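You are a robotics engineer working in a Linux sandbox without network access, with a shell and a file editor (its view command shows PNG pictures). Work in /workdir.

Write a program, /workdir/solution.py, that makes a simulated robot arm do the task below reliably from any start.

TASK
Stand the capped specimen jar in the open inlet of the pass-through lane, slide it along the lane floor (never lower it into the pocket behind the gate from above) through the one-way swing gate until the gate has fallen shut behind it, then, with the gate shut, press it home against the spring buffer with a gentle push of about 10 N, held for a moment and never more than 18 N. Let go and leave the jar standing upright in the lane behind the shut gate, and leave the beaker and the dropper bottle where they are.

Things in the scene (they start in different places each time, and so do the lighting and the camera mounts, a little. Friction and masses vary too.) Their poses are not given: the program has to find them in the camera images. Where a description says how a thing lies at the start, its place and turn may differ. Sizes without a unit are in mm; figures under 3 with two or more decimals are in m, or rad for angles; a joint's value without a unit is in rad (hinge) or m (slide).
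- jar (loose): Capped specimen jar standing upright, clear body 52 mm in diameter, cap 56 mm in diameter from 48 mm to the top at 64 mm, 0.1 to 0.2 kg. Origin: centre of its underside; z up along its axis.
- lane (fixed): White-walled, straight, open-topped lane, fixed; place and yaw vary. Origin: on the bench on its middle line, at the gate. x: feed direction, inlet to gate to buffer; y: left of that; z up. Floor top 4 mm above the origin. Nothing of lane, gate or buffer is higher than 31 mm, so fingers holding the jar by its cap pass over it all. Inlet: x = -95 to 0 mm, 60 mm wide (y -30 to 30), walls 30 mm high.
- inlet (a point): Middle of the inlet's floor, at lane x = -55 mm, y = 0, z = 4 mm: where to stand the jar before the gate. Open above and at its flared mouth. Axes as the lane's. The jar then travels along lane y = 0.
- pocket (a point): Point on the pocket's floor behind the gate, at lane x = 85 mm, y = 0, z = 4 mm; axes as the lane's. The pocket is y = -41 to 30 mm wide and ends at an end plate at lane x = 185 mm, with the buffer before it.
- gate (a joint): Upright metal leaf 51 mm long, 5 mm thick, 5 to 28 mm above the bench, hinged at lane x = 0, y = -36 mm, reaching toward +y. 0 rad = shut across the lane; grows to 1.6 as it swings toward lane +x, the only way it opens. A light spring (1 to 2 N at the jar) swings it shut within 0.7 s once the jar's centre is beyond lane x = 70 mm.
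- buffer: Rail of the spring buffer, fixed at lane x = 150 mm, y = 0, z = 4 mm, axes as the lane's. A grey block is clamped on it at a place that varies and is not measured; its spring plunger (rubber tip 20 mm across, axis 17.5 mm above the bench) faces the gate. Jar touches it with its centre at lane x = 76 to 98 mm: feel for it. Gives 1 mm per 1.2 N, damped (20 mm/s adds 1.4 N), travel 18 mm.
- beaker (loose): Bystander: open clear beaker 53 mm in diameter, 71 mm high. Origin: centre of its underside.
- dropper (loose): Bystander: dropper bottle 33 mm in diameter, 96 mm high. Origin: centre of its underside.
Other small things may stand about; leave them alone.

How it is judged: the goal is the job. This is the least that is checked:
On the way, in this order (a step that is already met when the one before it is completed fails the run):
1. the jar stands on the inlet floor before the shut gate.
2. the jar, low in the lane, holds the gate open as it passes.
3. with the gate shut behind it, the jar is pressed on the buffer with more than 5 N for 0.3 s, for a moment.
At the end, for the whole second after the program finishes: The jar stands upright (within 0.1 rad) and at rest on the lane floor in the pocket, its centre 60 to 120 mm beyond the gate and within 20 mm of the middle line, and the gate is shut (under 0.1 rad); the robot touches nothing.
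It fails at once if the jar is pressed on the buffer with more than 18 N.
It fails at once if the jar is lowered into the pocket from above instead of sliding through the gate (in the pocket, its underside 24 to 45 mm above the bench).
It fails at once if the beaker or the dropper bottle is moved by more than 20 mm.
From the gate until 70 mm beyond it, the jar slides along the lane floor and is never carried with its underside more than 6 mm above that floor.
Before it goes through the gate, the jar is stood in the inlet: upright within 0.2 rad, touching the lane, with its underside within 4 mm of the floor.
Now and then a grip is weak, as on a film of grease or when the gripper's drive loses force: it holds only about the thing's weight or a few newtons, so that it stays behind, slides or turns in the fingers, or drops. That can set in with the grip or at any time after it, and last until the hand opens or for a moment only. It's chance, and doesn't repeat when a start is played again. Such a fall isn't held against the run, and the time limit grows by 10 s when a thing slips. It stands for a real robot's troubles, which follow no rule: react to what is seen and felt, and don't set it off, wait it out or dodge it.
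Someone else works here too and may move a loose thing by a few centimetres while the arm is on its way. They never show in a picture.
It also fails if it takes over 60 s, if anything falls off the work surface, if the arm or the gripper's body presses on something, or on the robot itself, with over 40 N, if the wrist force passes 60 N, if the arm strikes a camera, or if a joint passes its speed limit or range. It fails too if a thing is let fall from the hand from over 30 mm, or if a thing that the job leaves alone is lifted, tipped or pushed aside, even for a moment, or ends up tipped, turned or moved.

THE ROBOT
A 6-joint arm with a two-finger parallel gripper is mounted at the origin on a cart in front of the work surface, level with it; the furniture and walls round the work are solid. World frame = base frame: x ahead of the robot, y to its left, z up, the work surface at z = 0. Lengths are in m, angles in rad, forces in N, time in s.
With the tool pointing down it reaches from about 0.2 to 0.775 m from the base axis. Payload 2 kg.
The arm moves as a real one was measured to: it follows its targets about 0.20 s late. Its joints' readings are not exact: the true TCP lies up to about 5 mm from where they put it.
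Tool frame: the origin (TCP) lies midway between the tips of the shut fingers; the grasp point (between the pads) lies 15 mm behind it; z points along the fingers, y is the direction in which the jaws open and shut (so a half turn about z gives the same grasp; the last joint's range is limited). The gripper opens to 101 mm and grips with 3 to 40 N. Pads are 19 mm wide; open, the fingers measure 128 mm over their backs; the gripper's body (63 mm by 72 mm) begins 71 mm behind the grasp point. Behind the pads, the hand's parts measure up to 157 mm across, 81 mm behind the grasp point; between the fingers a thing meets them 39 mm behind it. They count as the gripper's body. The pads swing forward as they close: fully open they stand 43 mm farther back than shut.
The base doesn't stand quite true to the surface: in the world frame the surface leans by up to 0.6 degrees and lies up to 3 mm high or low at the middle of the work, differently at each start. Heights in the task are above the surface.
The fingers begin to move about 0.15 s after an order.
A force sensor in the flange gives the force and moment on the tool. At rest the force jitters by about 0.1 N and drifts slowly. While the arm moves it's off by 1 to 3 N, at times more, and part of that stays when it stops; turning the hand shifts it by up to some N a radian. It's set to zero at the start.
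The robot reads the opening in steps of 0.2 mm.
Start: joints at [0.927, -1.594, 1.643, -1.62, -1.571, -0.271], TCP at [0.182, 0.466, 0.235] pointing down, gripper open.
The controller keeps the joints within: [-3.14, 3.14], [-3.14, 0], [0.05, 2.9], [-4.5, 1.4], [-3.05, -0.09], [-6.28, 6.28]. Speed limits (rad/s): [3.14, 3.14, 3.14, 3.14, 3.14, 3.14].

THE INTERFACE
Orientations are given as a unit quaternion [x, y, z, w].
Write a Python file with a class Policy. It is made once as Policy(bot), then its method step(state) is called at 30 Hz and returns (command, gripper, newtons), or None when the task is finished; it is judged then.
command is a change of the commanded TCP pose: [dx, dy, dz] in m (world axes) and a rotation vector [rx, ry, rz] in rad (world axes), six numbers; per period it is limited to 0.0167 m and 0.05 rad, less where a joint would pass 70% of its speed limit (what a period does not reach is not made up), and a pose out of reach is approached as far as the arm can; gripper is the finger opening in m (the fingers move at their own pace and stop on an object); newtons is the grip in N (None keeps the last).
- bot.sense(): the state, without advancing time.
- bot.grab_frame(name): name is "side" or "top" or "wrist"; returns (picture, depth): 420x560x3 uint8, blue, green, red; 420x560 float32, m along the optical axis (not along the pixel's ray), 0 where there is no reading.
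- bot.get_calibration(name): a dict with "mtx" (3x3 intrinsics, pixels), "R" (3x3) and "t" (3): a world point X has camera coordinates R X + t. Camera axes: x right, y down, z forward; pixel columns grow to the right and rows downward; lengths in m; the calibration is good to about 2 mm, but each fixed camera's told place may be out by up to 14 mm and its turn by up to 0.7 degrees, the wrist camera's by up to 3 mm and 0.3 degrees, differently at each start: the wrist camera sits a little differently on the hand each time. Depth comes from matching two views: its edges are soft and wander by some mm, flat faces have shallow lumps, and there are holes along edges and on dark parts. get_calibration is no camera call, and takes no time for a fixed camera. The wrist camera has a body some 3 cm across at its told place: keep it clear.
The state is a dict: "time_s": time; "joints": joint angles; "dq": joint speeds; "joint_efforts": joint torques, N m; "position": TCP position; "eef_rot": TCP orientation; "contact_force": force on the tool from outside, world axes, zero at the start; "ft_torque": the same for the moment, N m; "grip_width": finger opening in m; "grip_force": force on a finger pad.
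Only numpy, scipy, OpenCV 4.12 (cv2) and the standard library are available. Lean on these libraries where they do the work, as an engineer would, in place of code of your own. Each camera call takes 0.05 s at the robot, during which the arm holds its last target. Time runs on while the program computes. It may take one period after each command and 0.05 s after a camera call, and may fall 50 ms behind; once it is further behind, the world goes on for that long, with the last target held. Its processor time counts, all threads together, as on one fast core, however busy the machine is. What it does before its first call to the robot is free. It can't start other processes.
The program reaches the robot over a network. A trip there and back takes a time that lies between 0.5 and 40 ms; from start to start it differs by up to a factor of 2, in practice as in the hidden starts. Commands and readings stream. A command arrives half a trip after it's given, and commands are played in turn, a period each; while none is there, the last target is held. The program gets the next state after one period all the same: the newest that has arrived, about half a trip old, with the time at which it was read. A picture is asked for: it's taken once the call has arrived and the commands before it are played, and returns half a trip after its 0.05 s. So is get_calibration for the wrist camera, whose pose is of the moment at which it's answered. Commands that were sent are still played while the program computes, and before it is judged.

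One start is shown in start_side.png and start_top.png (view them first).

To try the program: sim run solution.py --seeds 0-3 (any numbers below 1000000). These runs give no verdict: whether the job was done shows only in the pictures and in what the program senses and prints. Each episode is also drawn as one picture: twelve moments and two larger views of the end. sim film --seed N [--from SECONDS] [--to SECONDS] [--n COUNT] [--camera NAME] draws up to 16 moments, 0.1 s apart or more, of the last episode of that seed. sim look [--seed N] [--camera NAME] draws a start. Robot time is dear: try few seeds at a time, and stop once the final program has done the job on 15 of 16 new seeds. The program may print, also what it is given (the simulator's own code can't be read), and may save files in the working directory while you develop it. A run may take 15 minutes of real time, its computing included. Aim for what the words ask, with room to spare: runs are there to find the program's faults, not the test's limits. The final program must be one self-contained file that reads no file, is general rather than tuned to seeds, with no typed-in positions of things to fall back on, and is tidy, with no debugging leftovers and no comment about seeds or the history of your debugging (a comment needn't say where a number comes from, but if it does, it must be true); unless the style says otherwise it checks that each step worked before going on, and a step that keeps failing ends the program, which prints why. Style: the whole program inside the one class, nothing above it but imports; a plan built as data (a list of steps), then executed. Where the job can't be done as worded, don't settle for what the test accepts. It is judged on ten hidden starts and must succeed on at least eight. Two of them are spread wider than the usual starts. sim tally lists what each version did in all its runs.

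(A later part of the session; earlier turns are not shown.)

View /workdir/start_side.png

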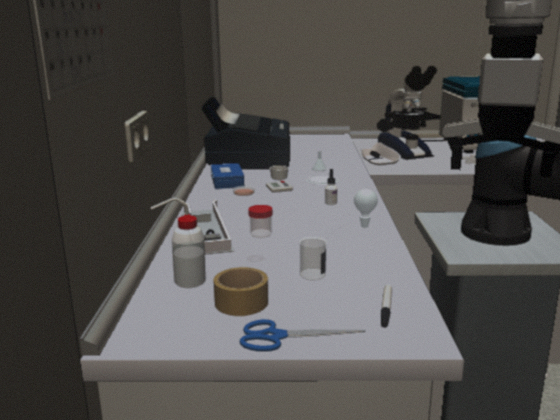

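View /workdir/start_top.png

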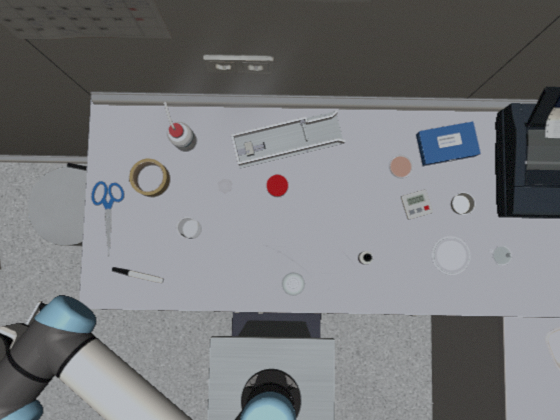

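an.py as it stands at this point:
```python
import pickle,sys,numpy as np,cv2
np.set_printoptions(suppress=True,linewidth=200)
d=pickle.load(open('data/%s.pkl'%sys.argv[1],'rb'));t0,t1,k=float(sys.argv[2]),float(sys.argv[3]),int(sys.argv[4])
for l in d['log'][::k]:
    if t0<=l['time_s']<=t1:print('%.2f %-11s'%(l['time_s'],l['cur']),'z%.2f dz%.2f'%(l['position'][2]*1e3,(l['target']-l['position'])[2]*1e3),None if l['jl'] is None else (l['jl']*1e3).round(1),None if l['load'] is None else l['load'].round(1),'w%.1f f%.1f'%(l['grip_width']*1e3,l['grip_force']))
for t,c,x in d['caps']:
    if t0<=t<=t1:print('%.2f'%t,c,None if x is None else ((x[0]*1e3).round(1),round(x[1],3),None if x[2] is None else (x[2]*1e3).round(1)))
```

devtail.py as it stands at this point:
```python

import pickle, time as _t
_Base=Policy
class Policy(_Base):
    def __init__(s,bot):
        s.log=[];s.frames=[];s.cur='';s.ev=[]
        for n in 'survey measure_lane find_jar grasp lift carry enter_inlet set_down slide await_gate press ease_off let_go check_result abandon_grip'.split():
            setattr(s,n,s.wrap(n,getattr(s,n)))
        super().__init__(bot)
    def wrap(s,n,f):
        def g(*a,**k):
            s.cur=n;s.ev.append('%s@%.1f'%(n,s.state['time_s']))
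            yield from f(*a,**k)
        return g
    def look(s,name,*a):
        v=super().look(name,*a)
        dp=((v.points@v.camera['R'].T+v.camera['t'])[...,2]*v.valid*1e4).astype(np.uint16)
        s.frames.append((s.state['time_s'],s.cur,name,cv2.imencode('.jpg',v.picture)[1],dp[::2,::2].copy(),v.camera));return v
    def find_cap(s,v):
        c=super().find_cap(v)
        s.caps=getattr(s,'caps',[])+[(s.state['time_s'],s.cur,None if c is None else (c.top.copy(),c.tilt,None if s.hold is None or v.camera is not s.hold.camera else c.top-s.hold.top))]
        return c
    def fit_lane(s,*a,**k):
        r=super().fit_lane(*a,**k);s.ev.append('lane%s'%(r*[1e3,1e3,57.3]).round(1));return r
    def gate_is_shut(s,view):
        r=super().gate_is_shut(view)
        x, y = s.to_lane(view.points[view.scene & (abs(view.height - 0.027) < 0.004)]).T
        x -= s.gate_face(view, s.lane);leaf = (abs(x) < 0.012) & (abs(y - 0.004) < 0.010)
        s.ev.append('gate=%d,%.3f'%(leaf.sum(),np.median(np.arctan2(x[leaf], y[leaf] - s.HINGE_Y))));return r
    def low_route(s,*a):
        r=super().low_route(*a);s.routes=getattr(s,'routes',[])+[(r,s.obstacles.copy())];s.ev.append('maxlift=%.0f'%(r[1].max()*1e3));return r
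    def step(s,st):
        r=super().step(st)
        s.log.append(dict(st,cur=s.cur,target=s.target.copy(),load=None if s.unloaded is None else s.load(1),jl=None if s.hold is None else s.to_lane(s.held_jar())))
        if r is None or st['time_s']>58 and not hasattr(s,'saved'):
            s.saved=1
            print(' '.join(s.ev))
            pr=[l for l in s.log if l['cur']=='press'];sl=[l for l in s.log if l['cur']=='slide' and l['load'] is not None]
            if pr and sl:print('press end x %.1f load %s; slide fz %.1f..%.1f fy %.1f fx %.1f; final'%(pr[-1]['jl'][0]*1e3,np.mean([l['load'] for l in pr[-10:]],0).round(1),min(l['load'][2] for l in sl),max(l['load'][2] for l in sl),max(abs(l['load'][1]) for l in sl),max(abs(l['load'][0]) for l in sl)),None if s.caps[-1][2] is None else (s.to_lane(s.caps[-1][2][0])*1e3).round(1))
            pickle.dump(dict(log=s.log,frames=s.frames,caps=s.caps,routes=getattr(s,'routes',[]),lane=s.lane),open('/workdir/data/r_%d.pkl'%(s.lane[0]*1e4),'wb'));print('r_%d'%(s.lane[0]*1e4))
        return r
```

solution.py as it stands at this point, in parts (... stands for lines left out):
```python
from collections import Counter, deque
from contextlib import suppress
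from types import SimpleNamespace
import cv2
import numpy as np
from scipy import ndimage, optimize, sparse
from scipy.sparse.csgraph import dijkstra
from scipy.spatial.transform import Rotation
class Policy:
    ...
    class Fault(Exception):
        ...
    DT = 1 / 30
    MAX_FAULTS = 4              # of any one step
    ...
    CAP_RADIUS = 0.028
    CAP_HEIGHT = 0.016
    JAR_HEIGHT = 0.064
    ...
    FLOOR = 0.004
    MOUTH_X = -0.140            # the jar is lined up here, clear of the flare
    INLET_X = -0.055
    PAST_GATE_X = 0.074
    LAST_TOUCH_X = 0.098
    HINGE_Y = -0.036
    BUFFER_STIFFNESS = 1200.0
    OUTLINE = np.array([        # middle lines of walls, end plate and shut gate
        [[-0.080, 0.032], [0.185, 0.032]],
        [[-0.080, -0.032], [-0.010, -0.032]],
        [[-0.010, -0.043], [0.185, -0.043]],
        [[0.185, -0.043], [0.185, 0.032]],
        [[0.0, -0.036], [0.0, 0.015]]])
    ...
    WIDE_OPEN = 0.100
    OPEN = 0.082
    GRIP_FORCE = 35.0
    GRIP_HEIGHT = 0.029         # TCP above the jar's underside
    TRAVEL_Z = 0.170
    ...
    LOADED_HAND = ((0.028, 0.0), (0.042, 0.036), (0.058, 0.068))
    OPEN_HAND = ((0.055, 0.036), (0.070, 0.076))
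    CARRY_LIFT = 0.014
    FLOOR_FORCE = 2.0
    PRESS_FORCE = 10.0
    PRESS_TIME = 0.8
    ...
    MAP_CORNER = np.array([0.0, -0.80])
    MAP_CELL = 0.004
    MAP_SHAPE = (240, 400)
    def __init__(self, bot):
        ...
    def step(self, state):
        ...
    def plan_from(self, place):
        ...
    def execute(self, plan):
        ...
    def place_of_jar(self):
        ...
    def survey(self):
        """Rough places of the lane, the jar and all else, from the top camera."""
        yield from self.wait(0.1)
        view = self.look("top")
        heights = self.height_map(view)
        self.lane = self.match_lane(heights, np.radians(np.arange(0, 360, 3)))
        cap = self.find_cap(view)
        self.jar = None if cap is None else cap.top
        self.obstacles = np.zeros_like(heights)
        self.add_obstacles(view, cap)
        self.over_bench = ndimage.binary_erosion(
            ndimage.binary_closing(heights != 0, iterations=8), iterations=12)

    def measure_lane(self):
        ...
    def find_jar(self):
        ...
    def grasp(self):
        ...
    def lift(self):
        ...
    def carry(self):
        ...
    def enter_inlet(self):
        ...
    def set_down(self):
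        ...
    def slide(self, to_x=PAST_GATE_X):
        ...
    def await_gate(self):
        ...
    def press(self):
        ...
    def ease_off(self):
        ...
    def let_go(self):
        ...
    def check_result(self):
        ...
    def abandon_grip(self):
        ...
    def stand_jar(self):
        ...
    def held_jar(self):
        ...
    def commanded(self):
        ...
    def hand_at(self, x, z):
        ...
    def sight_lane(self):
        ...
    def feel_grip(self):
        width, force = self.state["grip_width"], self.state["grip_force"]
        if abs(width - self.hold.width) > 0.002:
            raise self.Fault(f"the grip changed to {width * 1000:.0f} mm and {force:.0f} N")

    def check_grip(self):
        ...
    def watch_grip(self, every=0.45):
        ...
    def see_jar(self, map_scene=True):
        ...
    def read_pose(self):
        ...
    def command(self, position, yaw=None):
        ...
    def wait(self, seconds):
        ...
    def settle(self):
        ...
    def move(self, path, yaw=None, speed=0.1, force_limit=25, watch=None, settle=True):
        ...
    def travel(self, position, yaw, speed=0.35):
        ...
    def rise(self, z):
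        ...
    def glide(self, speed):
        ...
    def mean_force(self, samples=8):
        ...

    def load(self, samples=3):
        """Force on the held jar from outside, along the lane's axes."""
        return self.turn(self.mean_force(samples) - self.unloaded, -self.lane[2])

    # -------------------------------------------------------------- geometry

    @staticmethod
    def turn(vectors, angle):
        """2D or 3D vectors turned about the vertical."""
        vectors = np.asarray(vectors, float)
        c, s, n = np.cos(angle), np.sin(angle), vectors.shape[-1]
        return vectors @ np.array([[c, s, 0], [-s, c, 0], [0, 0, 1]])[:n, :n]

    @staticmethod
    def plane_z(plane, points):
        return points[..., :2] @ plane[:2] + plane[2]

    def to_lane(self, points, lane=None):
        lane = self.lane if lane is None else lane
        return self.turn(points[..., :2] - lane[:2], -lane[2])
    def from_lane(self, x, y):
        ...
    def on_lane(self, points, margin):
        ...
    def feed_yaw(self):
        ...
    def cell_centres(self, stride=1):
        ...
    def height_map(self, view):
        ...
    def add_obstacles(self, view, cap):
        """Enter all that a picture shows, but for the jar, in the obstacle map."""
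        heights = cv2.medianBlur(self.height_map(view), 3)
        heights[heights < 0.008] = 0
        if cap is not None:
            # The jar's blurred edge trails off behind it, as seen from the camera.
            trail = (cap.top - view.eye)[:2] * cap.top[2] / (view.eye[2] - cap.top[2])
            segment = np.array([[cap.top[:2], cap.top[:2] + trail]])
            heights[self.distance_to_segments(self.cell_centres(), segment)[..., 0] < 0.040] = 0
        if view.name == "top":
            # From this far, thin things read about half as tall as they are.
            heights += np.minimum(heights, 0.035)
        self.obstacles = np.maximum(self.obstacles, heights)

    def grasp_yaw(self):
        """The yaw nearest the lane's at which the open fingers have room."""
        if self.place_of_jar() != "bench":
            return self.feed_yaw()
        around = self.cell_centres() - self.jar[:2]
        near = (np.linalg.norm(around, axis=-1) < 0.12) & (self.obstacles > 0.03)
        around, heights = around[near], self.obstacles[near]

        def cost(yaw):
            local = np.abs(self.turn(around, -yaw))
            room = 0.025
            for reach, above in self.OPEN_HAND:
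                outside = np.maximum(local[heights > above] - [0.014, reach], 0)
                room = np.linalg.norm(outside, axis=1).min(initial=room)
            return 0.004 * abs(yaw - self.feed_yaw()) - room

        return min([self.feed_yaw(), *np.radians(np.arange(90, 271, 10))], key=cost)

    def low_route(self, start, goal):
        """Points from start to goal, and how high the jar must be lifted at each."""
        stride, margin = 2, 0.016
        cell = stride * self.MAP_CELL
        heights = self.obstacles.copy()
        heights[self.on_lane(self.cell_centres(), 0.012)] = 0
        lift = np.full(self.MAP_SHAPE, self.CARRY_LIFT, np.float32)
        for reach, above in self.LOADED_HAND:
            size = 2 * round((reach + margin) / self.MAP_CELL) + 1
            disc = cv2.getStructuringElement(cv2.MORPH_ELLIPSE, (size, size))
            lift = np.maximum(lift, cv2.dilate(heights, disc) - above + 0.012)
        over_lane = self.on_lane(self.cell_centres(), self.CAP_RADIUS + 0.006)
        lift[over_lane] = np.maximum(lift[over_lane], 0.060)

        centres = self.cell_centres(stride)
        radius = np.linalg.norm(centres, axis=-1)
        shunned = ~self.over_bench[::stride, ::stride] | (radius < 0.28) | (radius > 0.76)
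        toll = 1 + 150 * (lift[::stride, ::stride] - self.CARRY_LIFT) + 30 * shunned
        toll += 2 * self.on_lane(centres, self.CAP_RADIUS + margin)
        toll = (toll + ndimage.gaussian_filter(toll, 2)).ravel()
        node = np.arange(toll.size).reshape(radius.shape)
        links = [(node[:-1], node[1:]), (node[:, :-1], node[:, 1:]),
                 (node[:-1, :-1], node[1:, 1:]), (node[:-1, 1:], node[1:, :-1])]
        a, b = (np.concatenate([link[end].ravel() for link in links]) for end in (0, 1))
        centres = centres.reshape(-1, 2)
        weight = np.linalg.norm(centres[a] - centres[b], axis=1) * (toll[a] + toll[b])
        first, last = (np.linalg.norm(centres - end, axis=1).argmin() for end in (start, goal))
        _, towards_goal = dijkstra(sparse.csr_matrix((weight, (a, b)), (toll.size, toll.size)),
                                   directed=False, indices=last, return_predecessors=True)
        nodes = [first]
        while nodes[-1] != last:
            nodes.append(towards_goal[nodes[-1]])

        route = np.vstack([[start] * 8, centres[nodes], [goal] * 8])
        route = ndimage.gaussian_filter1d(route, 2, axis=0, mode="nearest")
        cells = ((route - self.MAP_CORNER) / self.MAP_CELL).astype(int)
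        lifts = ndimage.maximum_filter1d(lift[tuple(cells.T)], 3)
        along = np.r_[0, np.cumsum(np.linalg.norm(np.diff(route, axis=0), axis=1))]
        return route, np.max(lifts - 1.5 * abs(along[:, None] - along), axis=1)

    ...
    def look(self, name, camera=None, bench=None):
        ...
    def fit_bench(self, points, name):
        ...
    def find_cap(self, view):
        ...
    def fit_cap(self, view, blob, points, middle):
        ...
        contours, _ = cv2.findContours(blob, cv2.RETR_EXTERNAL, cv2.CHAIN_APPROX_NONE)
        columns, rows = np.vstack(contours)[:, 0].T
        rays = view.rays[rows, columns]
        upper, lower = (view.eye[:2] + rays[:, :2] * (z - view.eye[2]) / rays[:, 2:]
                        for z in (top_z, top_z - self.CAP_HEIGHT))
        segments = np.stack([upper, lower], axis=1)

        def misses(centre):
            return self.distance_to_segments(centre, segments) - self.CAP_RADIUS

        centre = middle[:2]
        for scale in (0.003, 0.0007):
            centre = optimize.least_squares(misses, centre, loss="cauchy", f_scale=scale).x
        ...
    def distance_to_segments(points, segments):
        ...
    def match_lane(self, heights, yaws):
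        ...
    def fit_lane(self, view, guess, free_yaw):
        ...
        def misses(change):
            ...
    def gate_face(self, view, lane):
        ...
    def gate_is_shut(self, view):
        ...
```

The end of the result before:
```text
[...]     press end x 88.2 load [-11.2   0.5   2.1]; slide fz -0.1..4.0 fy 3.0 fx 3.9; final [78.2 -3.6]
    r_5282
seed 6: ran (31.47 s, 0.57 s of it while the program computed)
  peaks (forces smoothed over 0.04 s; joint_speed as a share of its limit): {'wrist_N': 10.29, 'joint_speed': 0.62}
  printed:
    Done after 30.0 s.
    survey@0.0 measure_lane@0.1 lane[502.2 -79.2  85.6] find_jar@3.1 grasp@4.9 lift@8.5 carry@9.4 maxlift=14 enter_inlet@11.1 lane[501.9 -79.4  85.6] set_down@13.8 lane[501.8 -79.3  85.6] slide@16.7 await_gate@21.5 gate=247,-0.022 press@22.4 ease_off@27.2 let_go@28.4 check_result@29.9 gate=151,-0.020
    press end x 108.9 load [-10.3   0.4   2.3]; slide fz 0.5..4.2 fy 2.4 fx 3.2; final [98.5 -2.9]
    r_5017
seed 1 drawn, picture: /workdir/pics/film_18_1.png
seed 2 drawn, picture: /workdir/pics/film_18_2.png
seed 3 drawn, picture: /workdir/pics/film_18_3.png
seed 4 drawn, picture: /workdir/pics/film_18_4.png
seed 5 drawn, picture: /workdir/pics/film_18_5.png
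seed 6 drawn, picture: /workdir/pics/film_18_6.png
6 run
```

```bash
cd /workdir; cat > v6.py <<'E'
import pickle,sys,numpy as np,cv2
from solution import Policy
class Bot:
    def grab_frame(s,n):return s.f[0]
    def get_calibration(s,n):return s.f[1]
b=Bot();p=Policy(b);rows=[];maps=[]
for r in('r_5282','r_6069','r_6063'):
    d=pickle.load(open('data/%s.pkl'%r,'rb'));ims=[]
    fs=[f for f in d['frames'] if f[1]=='grasp'][-3:]+[d['frames'][-1]]
    for f in fs:
        im=cv2.imdecode(f[3],1);cam=f[5]
        c=[x for t,cu,x in d['caps'] if t==f[0]][0]
        bl,g,rd=np.moveaxis(im.astype(np.float32),-1,0);m=np.uint8(rd>1.7*np.maximum(bl,g)+4)
        big=cv2.resize(cv2.convertScaleAbs(im,alpha=1.6),None,fx=4,fy=4,interpolation=cv2.INTER_CUBIC)
        for q in np.vstack(cv2.findContours(m,0,1)[0])[:,0]:cv2.circle(big,(int(q[0]*4+2),int(q[1]*4+2)),1,(0,255,255),-1)
        a=np.linspace(0,6.283,90)
        for dz in(0,.016):
            P=c[0]+np.c_[.028*np.cos(a),.028*np.sin(a),0*a-dz];uv=(P@cam['R'].T+cam['t'])@cam['mtx'].T;uv=uv[:,:2]/uv[:,2:]
            for q in uv:cv2.circle(big,(int(q[0]*4+2),int(q[1]*4+2)),1,(255,255,0),-1)
        u,v=(uv.mean(0)*4).astype(int);ims.append(big[v-230:v+270,u-250:u+250])
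    rows.append(np.hstack(ims))
for r in('r_4960','r_6069','r_6063','r_6659'):
    d=pickle.load(open('data/%s.pkl'%r,'rb'));(rt,l),ob=d['routes'][-1]
    im=cv2.applyColorMap(np.clip((ob+.02)/.17*255,0,255).astype(np.uint8),cv2.COLORMAP_TURBO)
    for q,h in zip(rt,l):cv2.circle(im,tuple(((q-p.MAP_CORNER)/p.MAP_CELL).astype(int)[::-1].tolist()),1,(255,255,255) if h<.016 else (0,0,255),-1)
    maps.append(im[::-1,::-1][20:200,50:350])
cv2.imwrite('a.png',np.vstack(rows));cv2.imwrite('b.png',cv2.resize(np.vstack([np.hstack(maps[:2]),np.hstack(maps[2:])]),None,fx=3,fy=3,interpolation=0))
E
python3 v6.py; python3 an.py r_6063 7.5 10.5 3
```

View /workdir/a.png

View /workdir/b.png

```text
7.70 grasp       z29.52 dz-0.05 None None w81.9 f0.0
7.80 grasp       z29.49 dz-0.02 None None w81.9 f0.0
7.90 grasp       z29.48 dz-0.00 None None w71.7 f0.0
8.00 grasp       z29.48 dz-0.01 None None w59.0 f0.0
8.10 grasp       z29.89 dz-0.42 None None w54.1 f33.9
8.20 grasp       z29.90 dz-0.43 None None w54.1 f33.9
8.30 grasp       z29.90 dz-0.43 None None w54.1 f33.9
8.51 lift        z29.90 dz-0.38 [ 16.9 137.6] [-0.2  0.6  6.1] w54.1 f33.9
8.61 lift        z29.91 dz1.42 [ 16.9 137.6] [-0.2  0.3  6.3] w54.1 f33.9
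8.71 lift        z29.99 dz6.48 [ 16.9 137.7] [ 0.1 -0.6  0.4] w54.1 f35.3
8.81 lift        z31.16 dz10.46 [ 16.9 138.2] [-0.6 -1.1 -1.3] w54.1 f35.8
8.91 lift        z34.75 dz8.67 [ 16.9 138.1] [-0.2 -0.2 -1.4] w54.7 f11.1
9.01 lift        z38.88 dz4.59 [ 16.9 138. ] [-0.3  0.5 -0.8] w54.6 f10.7
9.11 lift        z41.52 dz1.96 [ 16.9 138. ] [-0.1  0.2 -0.9] w54.4 f11.0
9.21 lift        z42.71 dz0.76 [ 16.9 138. ] [-0.5 -0.3 -1.1] w54.4 f11.1
9.31 abandon_grip z43.17 dz0.31 [ 16.9 138. ] [-0.3 -0.3 -1. ] w54.2 f11.1
9.49 abandon_grip z43.41 dz0.07 [ 16.9 138. ] [-0.5 -0.  -0.9] w54.2 f11.1
9.59 let_go      z43.43 dz0.04 None [-0.6  0.1 -0.8] w54.2 f11.1
9.80 let_go      z43.45 dz0.03 None [-0.5 -0.3 -0.6] w54.2 f11.1
9.90 let_go      z43.44 dz0.03 None [-0.4  0.  -0.2] w56.3 f0.0
10.00 let_go      z43.48 dz-0.00 None [-0.5  0.  -0.1] w68.9 f0.0
10.10 let_go      z43.47 dz0.00 None [-0.5  0.1 -0.4] w81.1 f0.0
10.20 let_go      z43.48 dz1.30 None [-0.7 -0.1 -0.2] w81.9 f0.0
10.30 let_go      z43.57 dz9.43 None [-0.7 -0.4 -0.8] w81.9 f0.0
10.40 let_go      z45.16 dz24.38 None [-0.4  0.3 -1.1] w81.9 f0.0
10.50 let_go      z51.50 dz34.56 None [-0.2  0.2 -0.9] w81.9 f0.0
7.53 grasp (array([479.6, -21.9,  64.5]), np.float64(0.017), None)
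8.37 grasp (array([477.5, -20.6,  64.6]), np.float64(0.011), None)
9.31 lift (array([479.9, -21.3,  51.5]), np.float64(0.023), array([  2.4,  -0.7, -13.1]))
9.59 abandon_grip (array([479.5, -21.2,  64.9]), np.float64(0.026), None)
```

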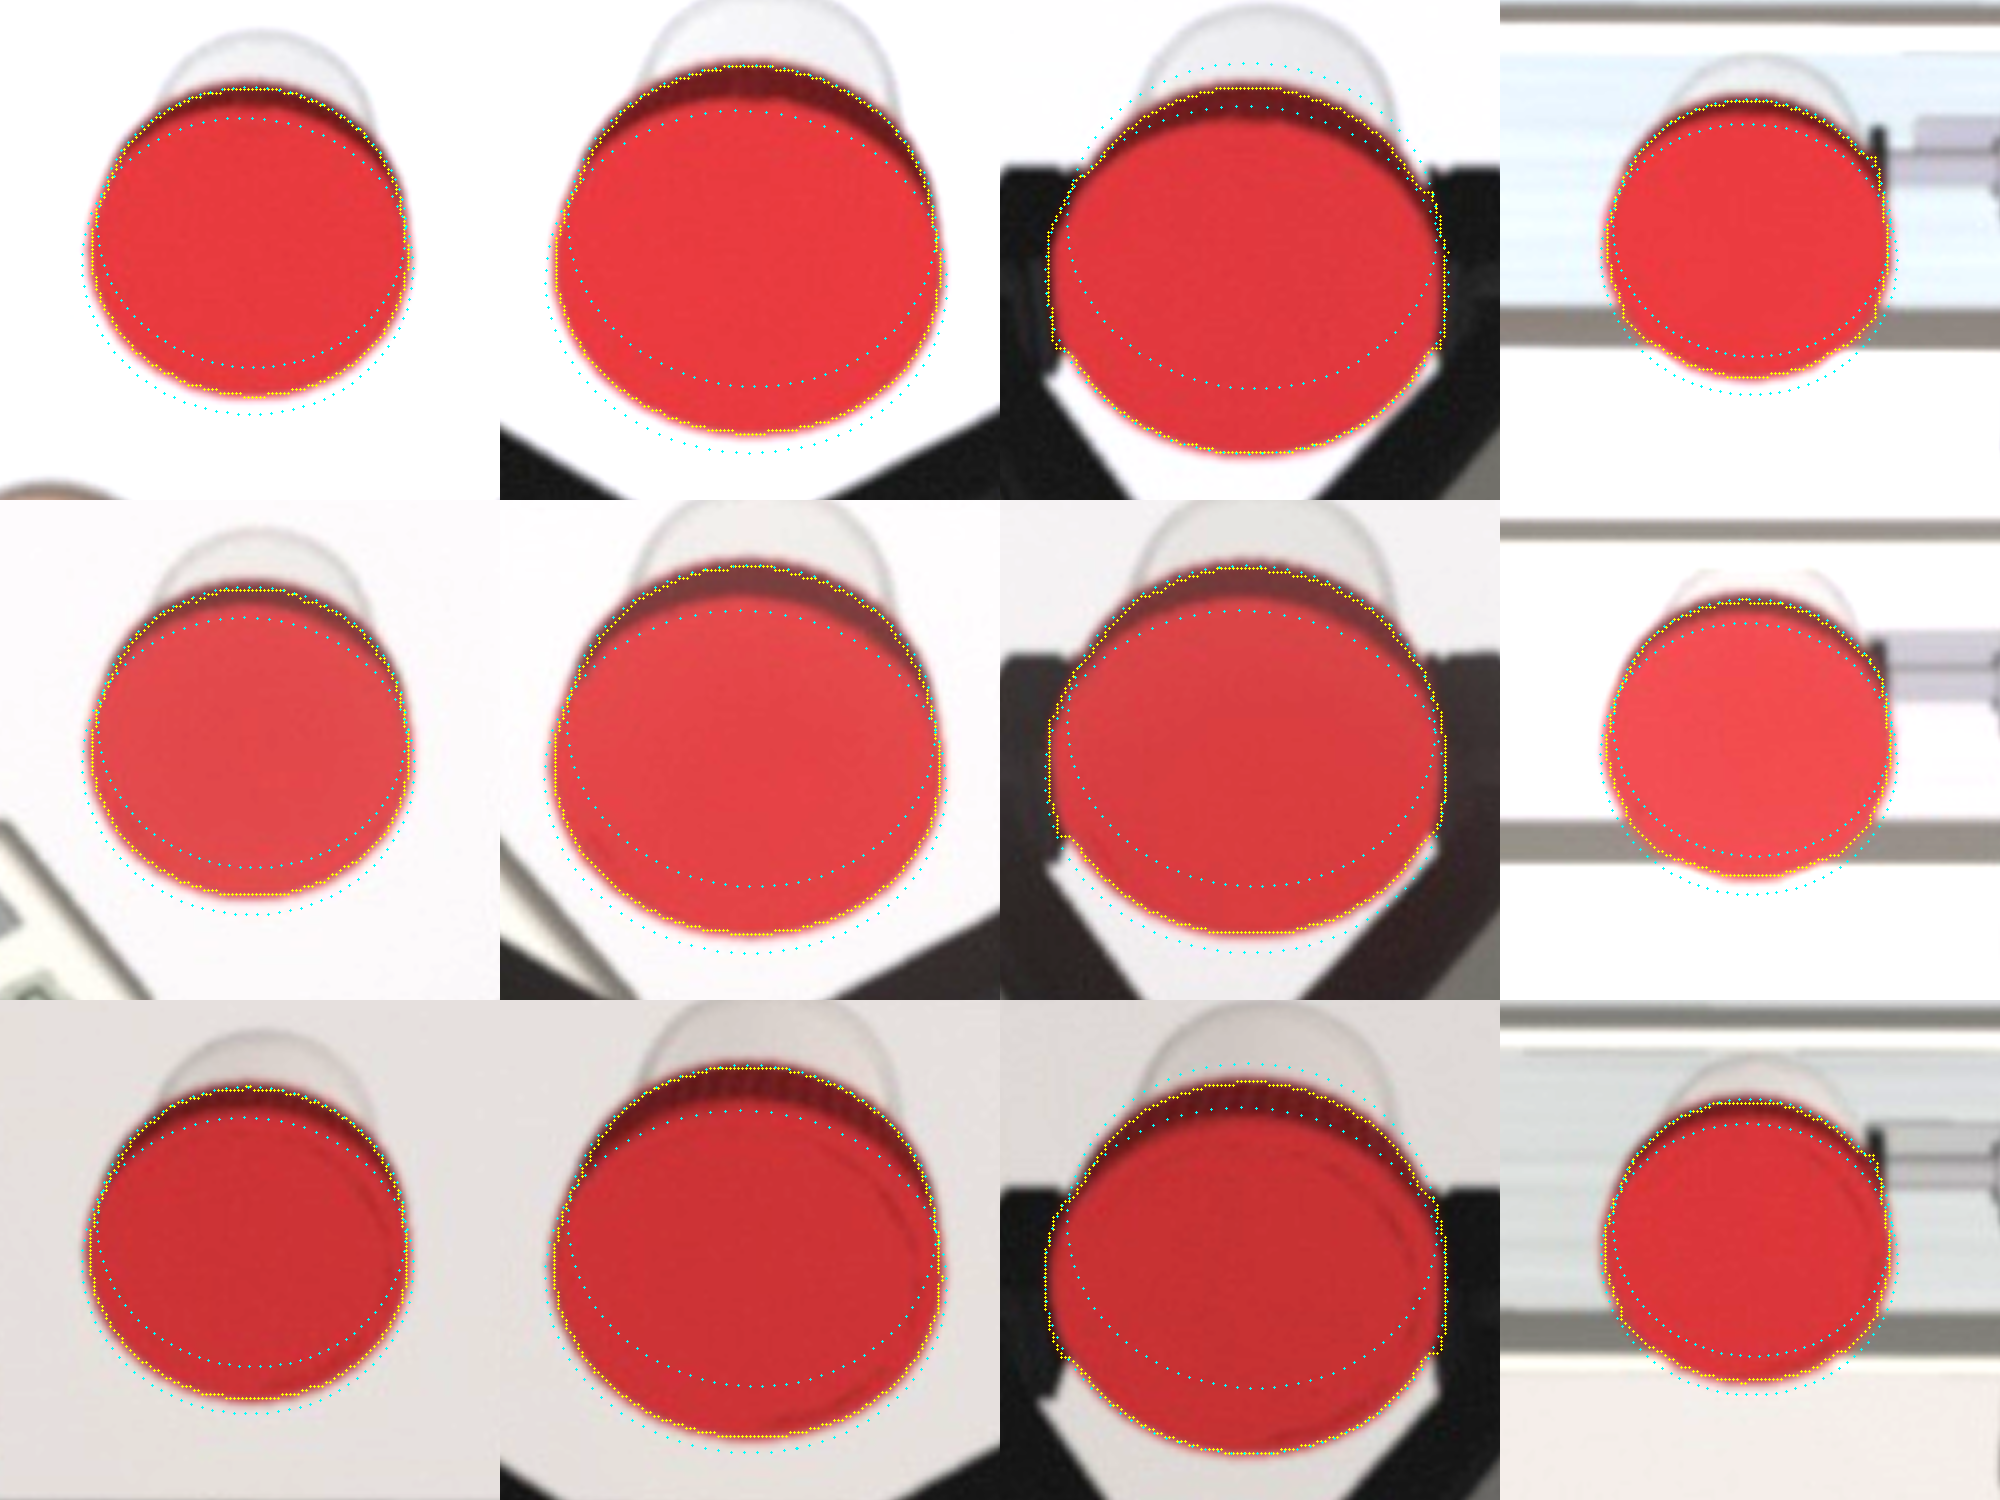

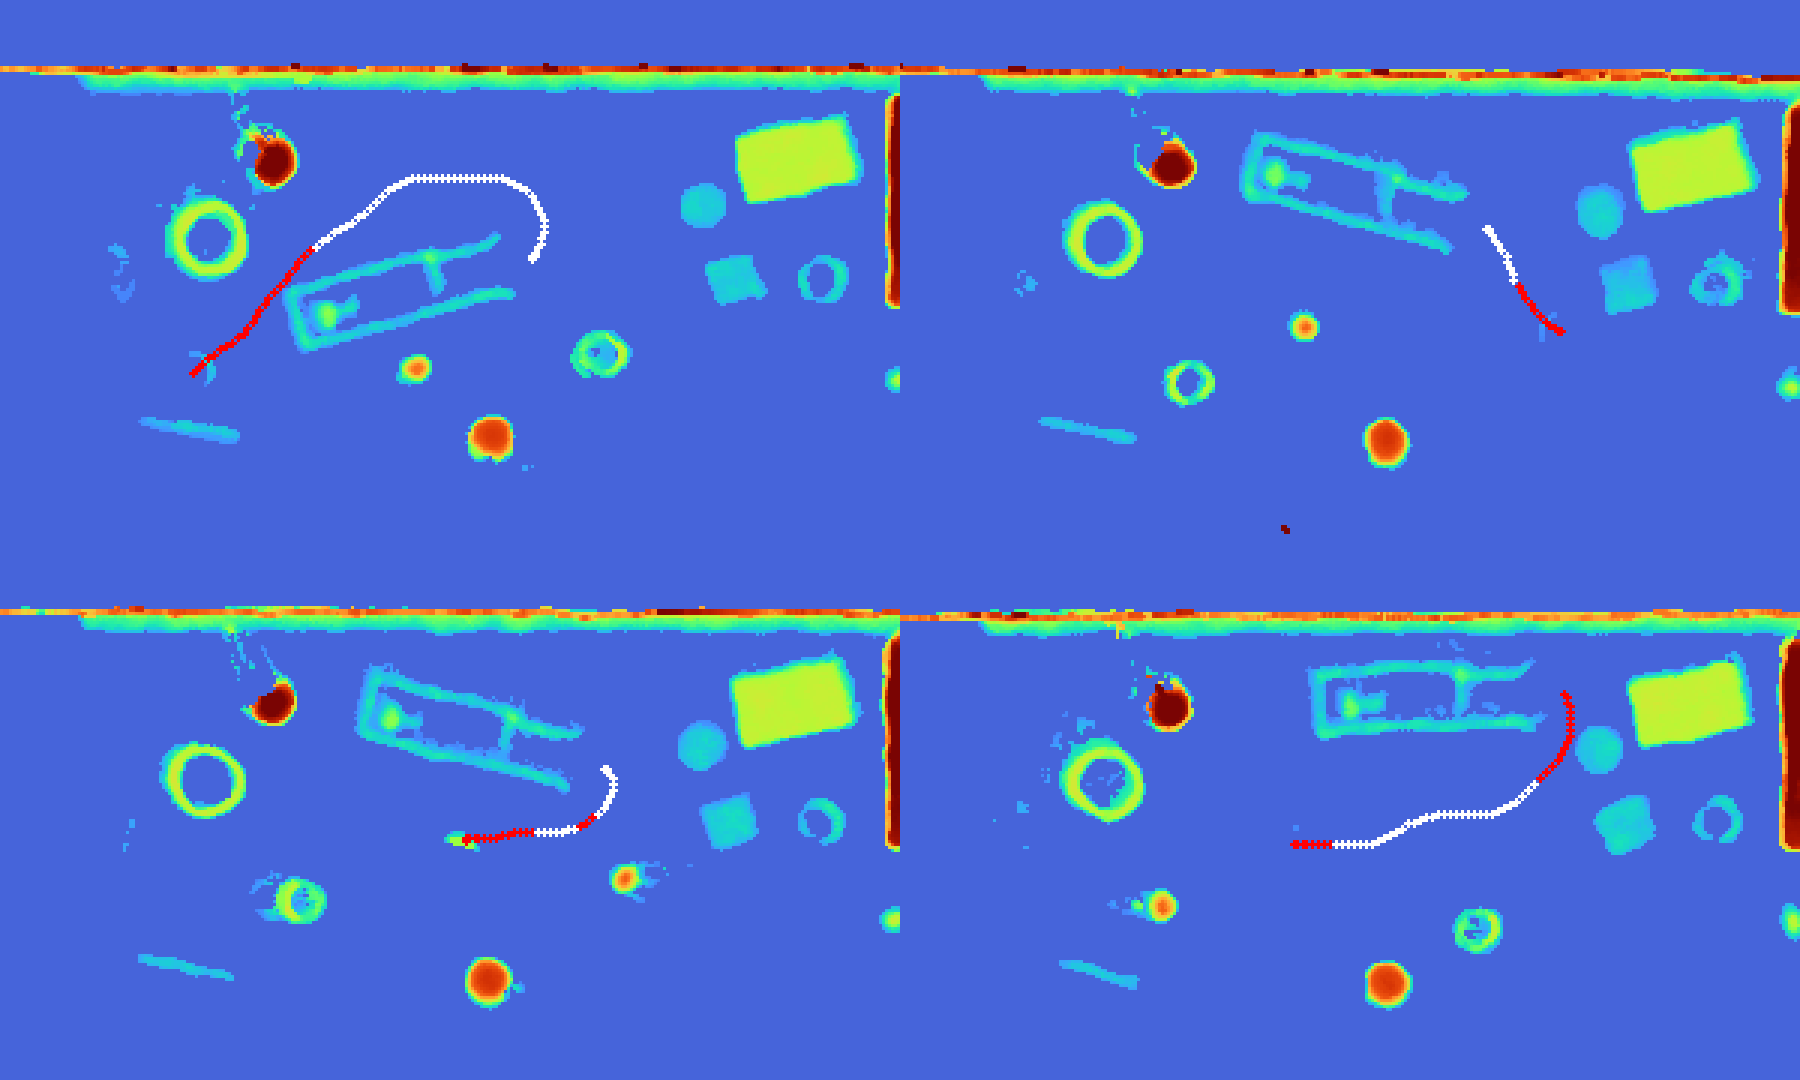

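```bash
cd /workdir; cat > ed.py <<'E'
class Ed:
    def __init__(s,f):s.f=f;s.s=open(f).read()
    def rep(s,a,b):
        assert s.s.count(a)==1,(s.s.count(a),a);s.s=s.s.replace(a,b)
    def sect(s,a,b,new):
        i=s.s.index(a);j=s.s.index(b,i);s.s=s.s[:i]+new+s.s[j:]
    def save(s):open(s.f,'w').write(s.s)
E
python3 - <<'E'
from ed import Ed
e=Ed('solution.py')
e.sect("        def misses(centre):","    @staticmethod\n    def distance",'''        def misses(circle):
            return self.distance_to_segments(circle[:2], segments) - circle[2]

        circle = optimize.least_squares(misses, [*middle[:2], self.CAP_RADIUS], loss="soft_l1", f_scale=0.001).x
        return SimpleNamespace(top=np.r_[circle[:2], top_z], tilt=np.arctan(np.hypot(*plane[:2])))

''')
e.rep("        cell = stride * self.MAP_CELL\n","")
e.rep('''        heights = cv2.medianBlur(self.height_map(view), 3)
        heights[heights < 0.008] = 0
''','''        heights = self.height_map(view)
        if view.name == "wrist":
            bare = (heights != 0) & (heights < 0.004)
            self.obstacles[ndimage.binary_erosion(bare, iterations=3)] = 0
        heights = cv2.medianBlur(heights, 3)
        heights[heights < 0.008] = 0
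''')
e.rep('''        heights[self.on_lane(self.cell_centres(), 0.012)] = 0
''','''        heights[self.on_lane(self.cell_centres(), 0.018)] = 0
        heights[np.linalg.norm(self.cell_centres() - start, axis=-1) < 0.042] = 0
''')
e.rep("over_lane = self.on_lane(self.cell_centres(), self.CAP_RADIUS + 0.006)","over_lane = self.on_lane(self.cell_centres(), self.CAP_RADIUS + 0.006)")
e.rep("if abs(width - self.hold.width) > 0.002:","if abs(width - self.hold.width) > 0.002 or force < self.GRIP_FORCE / 2:")
e.rep("near = (np.linalg.norm(around, axis=-1) < 0.12) & (self.obstacles > 0.03)","distance = np.linalg.norm(around, axis=-1)\n        near = (distance > 0.038) & (distance < 0.12) & (self.obstacles > 0.03)")
e.save()
e=Ed('devtail.py')
e.rep("        r=super().step(st)\n","""        r=super().step(st)
        if INJ and r is not None:
            where,delay,kind=INJ
            if s.cur==where and not hasattr(s,'t0'):s.t0=st['time_s']+delay
            if hasattr(s,'t0') and st['time_s']>s.t0 and not hasattr(s,'over'):
                if s.opening>.06:s.over=1
                elif kind=='weak':r=(r[0],r[1],3.)
                elif kind=='drop' and st['time_s']<s.t0+.3:r=(r[0],.066,r[2])
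""")
e.save()
E
cat > go.sh <<'E'
(cat solution.py; echo "INJ=${2:-None}"; cat devtail.py) > dev$3.py; sim run dev$3.py --seeds $1 | grep -v drawn
E
rm data/r_*; sh go.sh 1 "('carry',1.2,'drop')"; sh go.sh 5 "('slide',2.0,'drop')"; sh go.sh 4 "('press',2.5,'weak')";sh go.sh 7 "('enter_inlet',1.3,'drop')"
```

```text
seed 1: ran (47.08 s, 0.5 s of it while the program computed)
  peaks (forces smoothed over 0.04 s; joint_speed as a share of its limit): {'wrist_N': 10.31, 'joint_speed': 0.53}
  printed:
    10.1 s: could not carry the jar to the lane: the grip changed to 54 mm and 15 N
    18.5 s: could not carry the jar to the lane: the grip changed to 54 mm and 13 N
    Done after 45.6 s.
    survey@0.0 measure_lane@0.1 lane[496.4  22.8 105.4] find_jar@3.2 grasp@5.2 lift@8.8 carry@9.7 maxlift=60 abandon_grip@10.1 let_go@10.3 find_jar@11.8 grasp@11.8 lift@15.1 carry@16.1 maxlift=60 abandon_grip@18.5 let_go@19.6 find_jar@21.0 grasp@21.0 lift@24.3 carry@25.3 maxlift=14 enter_inlet@28.1 lane[496.2  22.1 105.4] set_down@30.8 lane[496.   22.9 105.4] slide@33.8 await_gate@38.5 gate=247,-0.006 press@39.4 ease_off@42.8 let_go@44.0 check_result@45.5 gate=150,-0.011
    press end x 93.9 load [-10.7   0.    1.9]; slide fz 0.5..3.7 fy 2.2 fx 3.1; final [83.7 -0.4]
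    r_4960
1 run
seed 5: ran (27.62 s, 0.42 s of it while the program computed)
  peaks (forces smoothed over 0.04 s; joint_speed as a share of its limit): {'wrist_N': 9.17, 'joint_speed': 0.59}
  printed:
    18.2 s: could not slide the jar through the gate: the grip changed to 57 mm and 0 N
    20.0 s: could not find the jar: the jar is not under the hand
    24.1 s: could not find the jar: no camera sees it
    25.2 s: could not find the jar: no camera sees it
    26.3 s: could not find the jar: no camera sees it
    Giving up after 4 failures to find the jar.
    survey@0.0 measure_lane@0.1 lane[528.3 -60.1  82.5] find_jar@3.0 grasp@4.7 lift@8.1 carry@9.0 maxlift=14 enter_inlet@10.4 lane[528.4 -61.   82.5] set_down@13.0 lane[528.2 -60.5  82.5] slide@16.0 abandon_grip@18.2 let_go@18.4 find_jar@20.0 abandon_grip@20.0 let_go@20.0 find_jar@20.1 abandon_grip@24.1 let_go@24.1 find_jar@24.2 abandon_grip@25.2 let_go@25.2 find_jar@25.2 abandon_grip@26.3 let_go@26.3
    r_5281
1 run
seed 4: ran (38.16 s, 0.47 s of it while the program computed)
  peaks (forces smoothed over 0.04 s; joint_speed as a share of its limit): {'wrist_N': 9.7, 'joint_speed': 0.53}
  printed:
    25.3 s: could not press the jar on the buffer: the grip changed to 55 mm and 3 N
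    Done after 36.7 s.
    survey@0.0 measure_lane@0.1 lane[607.3 -48.4  75.8] find_jar@3.1 grasp@5.1 lift@8.6 carry@9.5 maxlift=14 enter_inlet@11.5 lane[606.6 -48.8  75.8] set_down@14.2 lane[606.7 -48.3  75.8] slide@17.2 await_gate@21.9 gate=224,-0.026 press@22.8 abandon_grip@25.3 let_go@25.8 find_jar@27.4 grasp@27.4 slide@30.6 await_gate@30.6 gate=259,-0.018 press@31.6 ease_off@33.9 let_go@35.1 check_result@36.6 gate=147,-0.030
    press end x 99.6 load [-9.3 -0.3  2.1]; slide fz 0.3..3.7 fy 2.9 fx 3.0; final [89.4 -0.5]
    r_6067
1 run
seed 7: ran (43.27 s, 0.34 s of it while the program computed)
  peaks (forces smoothed over 0.04 s; joint_speed as a share of its limit): {'wrist_N': 7.28, 'joint_speed': 0.52}
  printed:
    13.0 s: could not bring the jar into the inlet: the grip changed to 56 mm and 0 N
    18.8 s: could not lift the jar: the jar slipped 0 mm and leans 0.15 rad
    25.6 s: could not lift the jar: the jar slipped 0 mm and leans 0.13 rad
    32.4 s: could not lift the jar: the jar slipped 0 mm and leans 0.11 rad
    39.1 s: could not lift the jar: the jar slipped 0 mm and leans 0.10 rad
    Giving up after 4 failures to lift the jar.
    survey@0.0 measure_lane@0.1 lane[668.9 -39.4  80.6] find_jar@3.2 grasp@4.8 lift@8.4 carry@9.3 maxlift=14 enter_inlet@11.4 lane[668.1 -39.7  80.6] abandon_grip@13.0 let_go@13.2 find_jar@14.7 grasp@14.7 lift@17.9 abandon_grip@18.8 let_go@20.0 find_jar@21.4 grasp@21.4 lift@24.6 abandon_grip@25.6 let_go@26.8 find_jar@28.2 grasp@28.2 lift@31.4 abandon_grip@32.4 let_go@33.5 find_jar@35.0 grasp@35.0 lift@38.1 abandon_grip@39.1 let_go@40.4
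    r_6680
1 run
```

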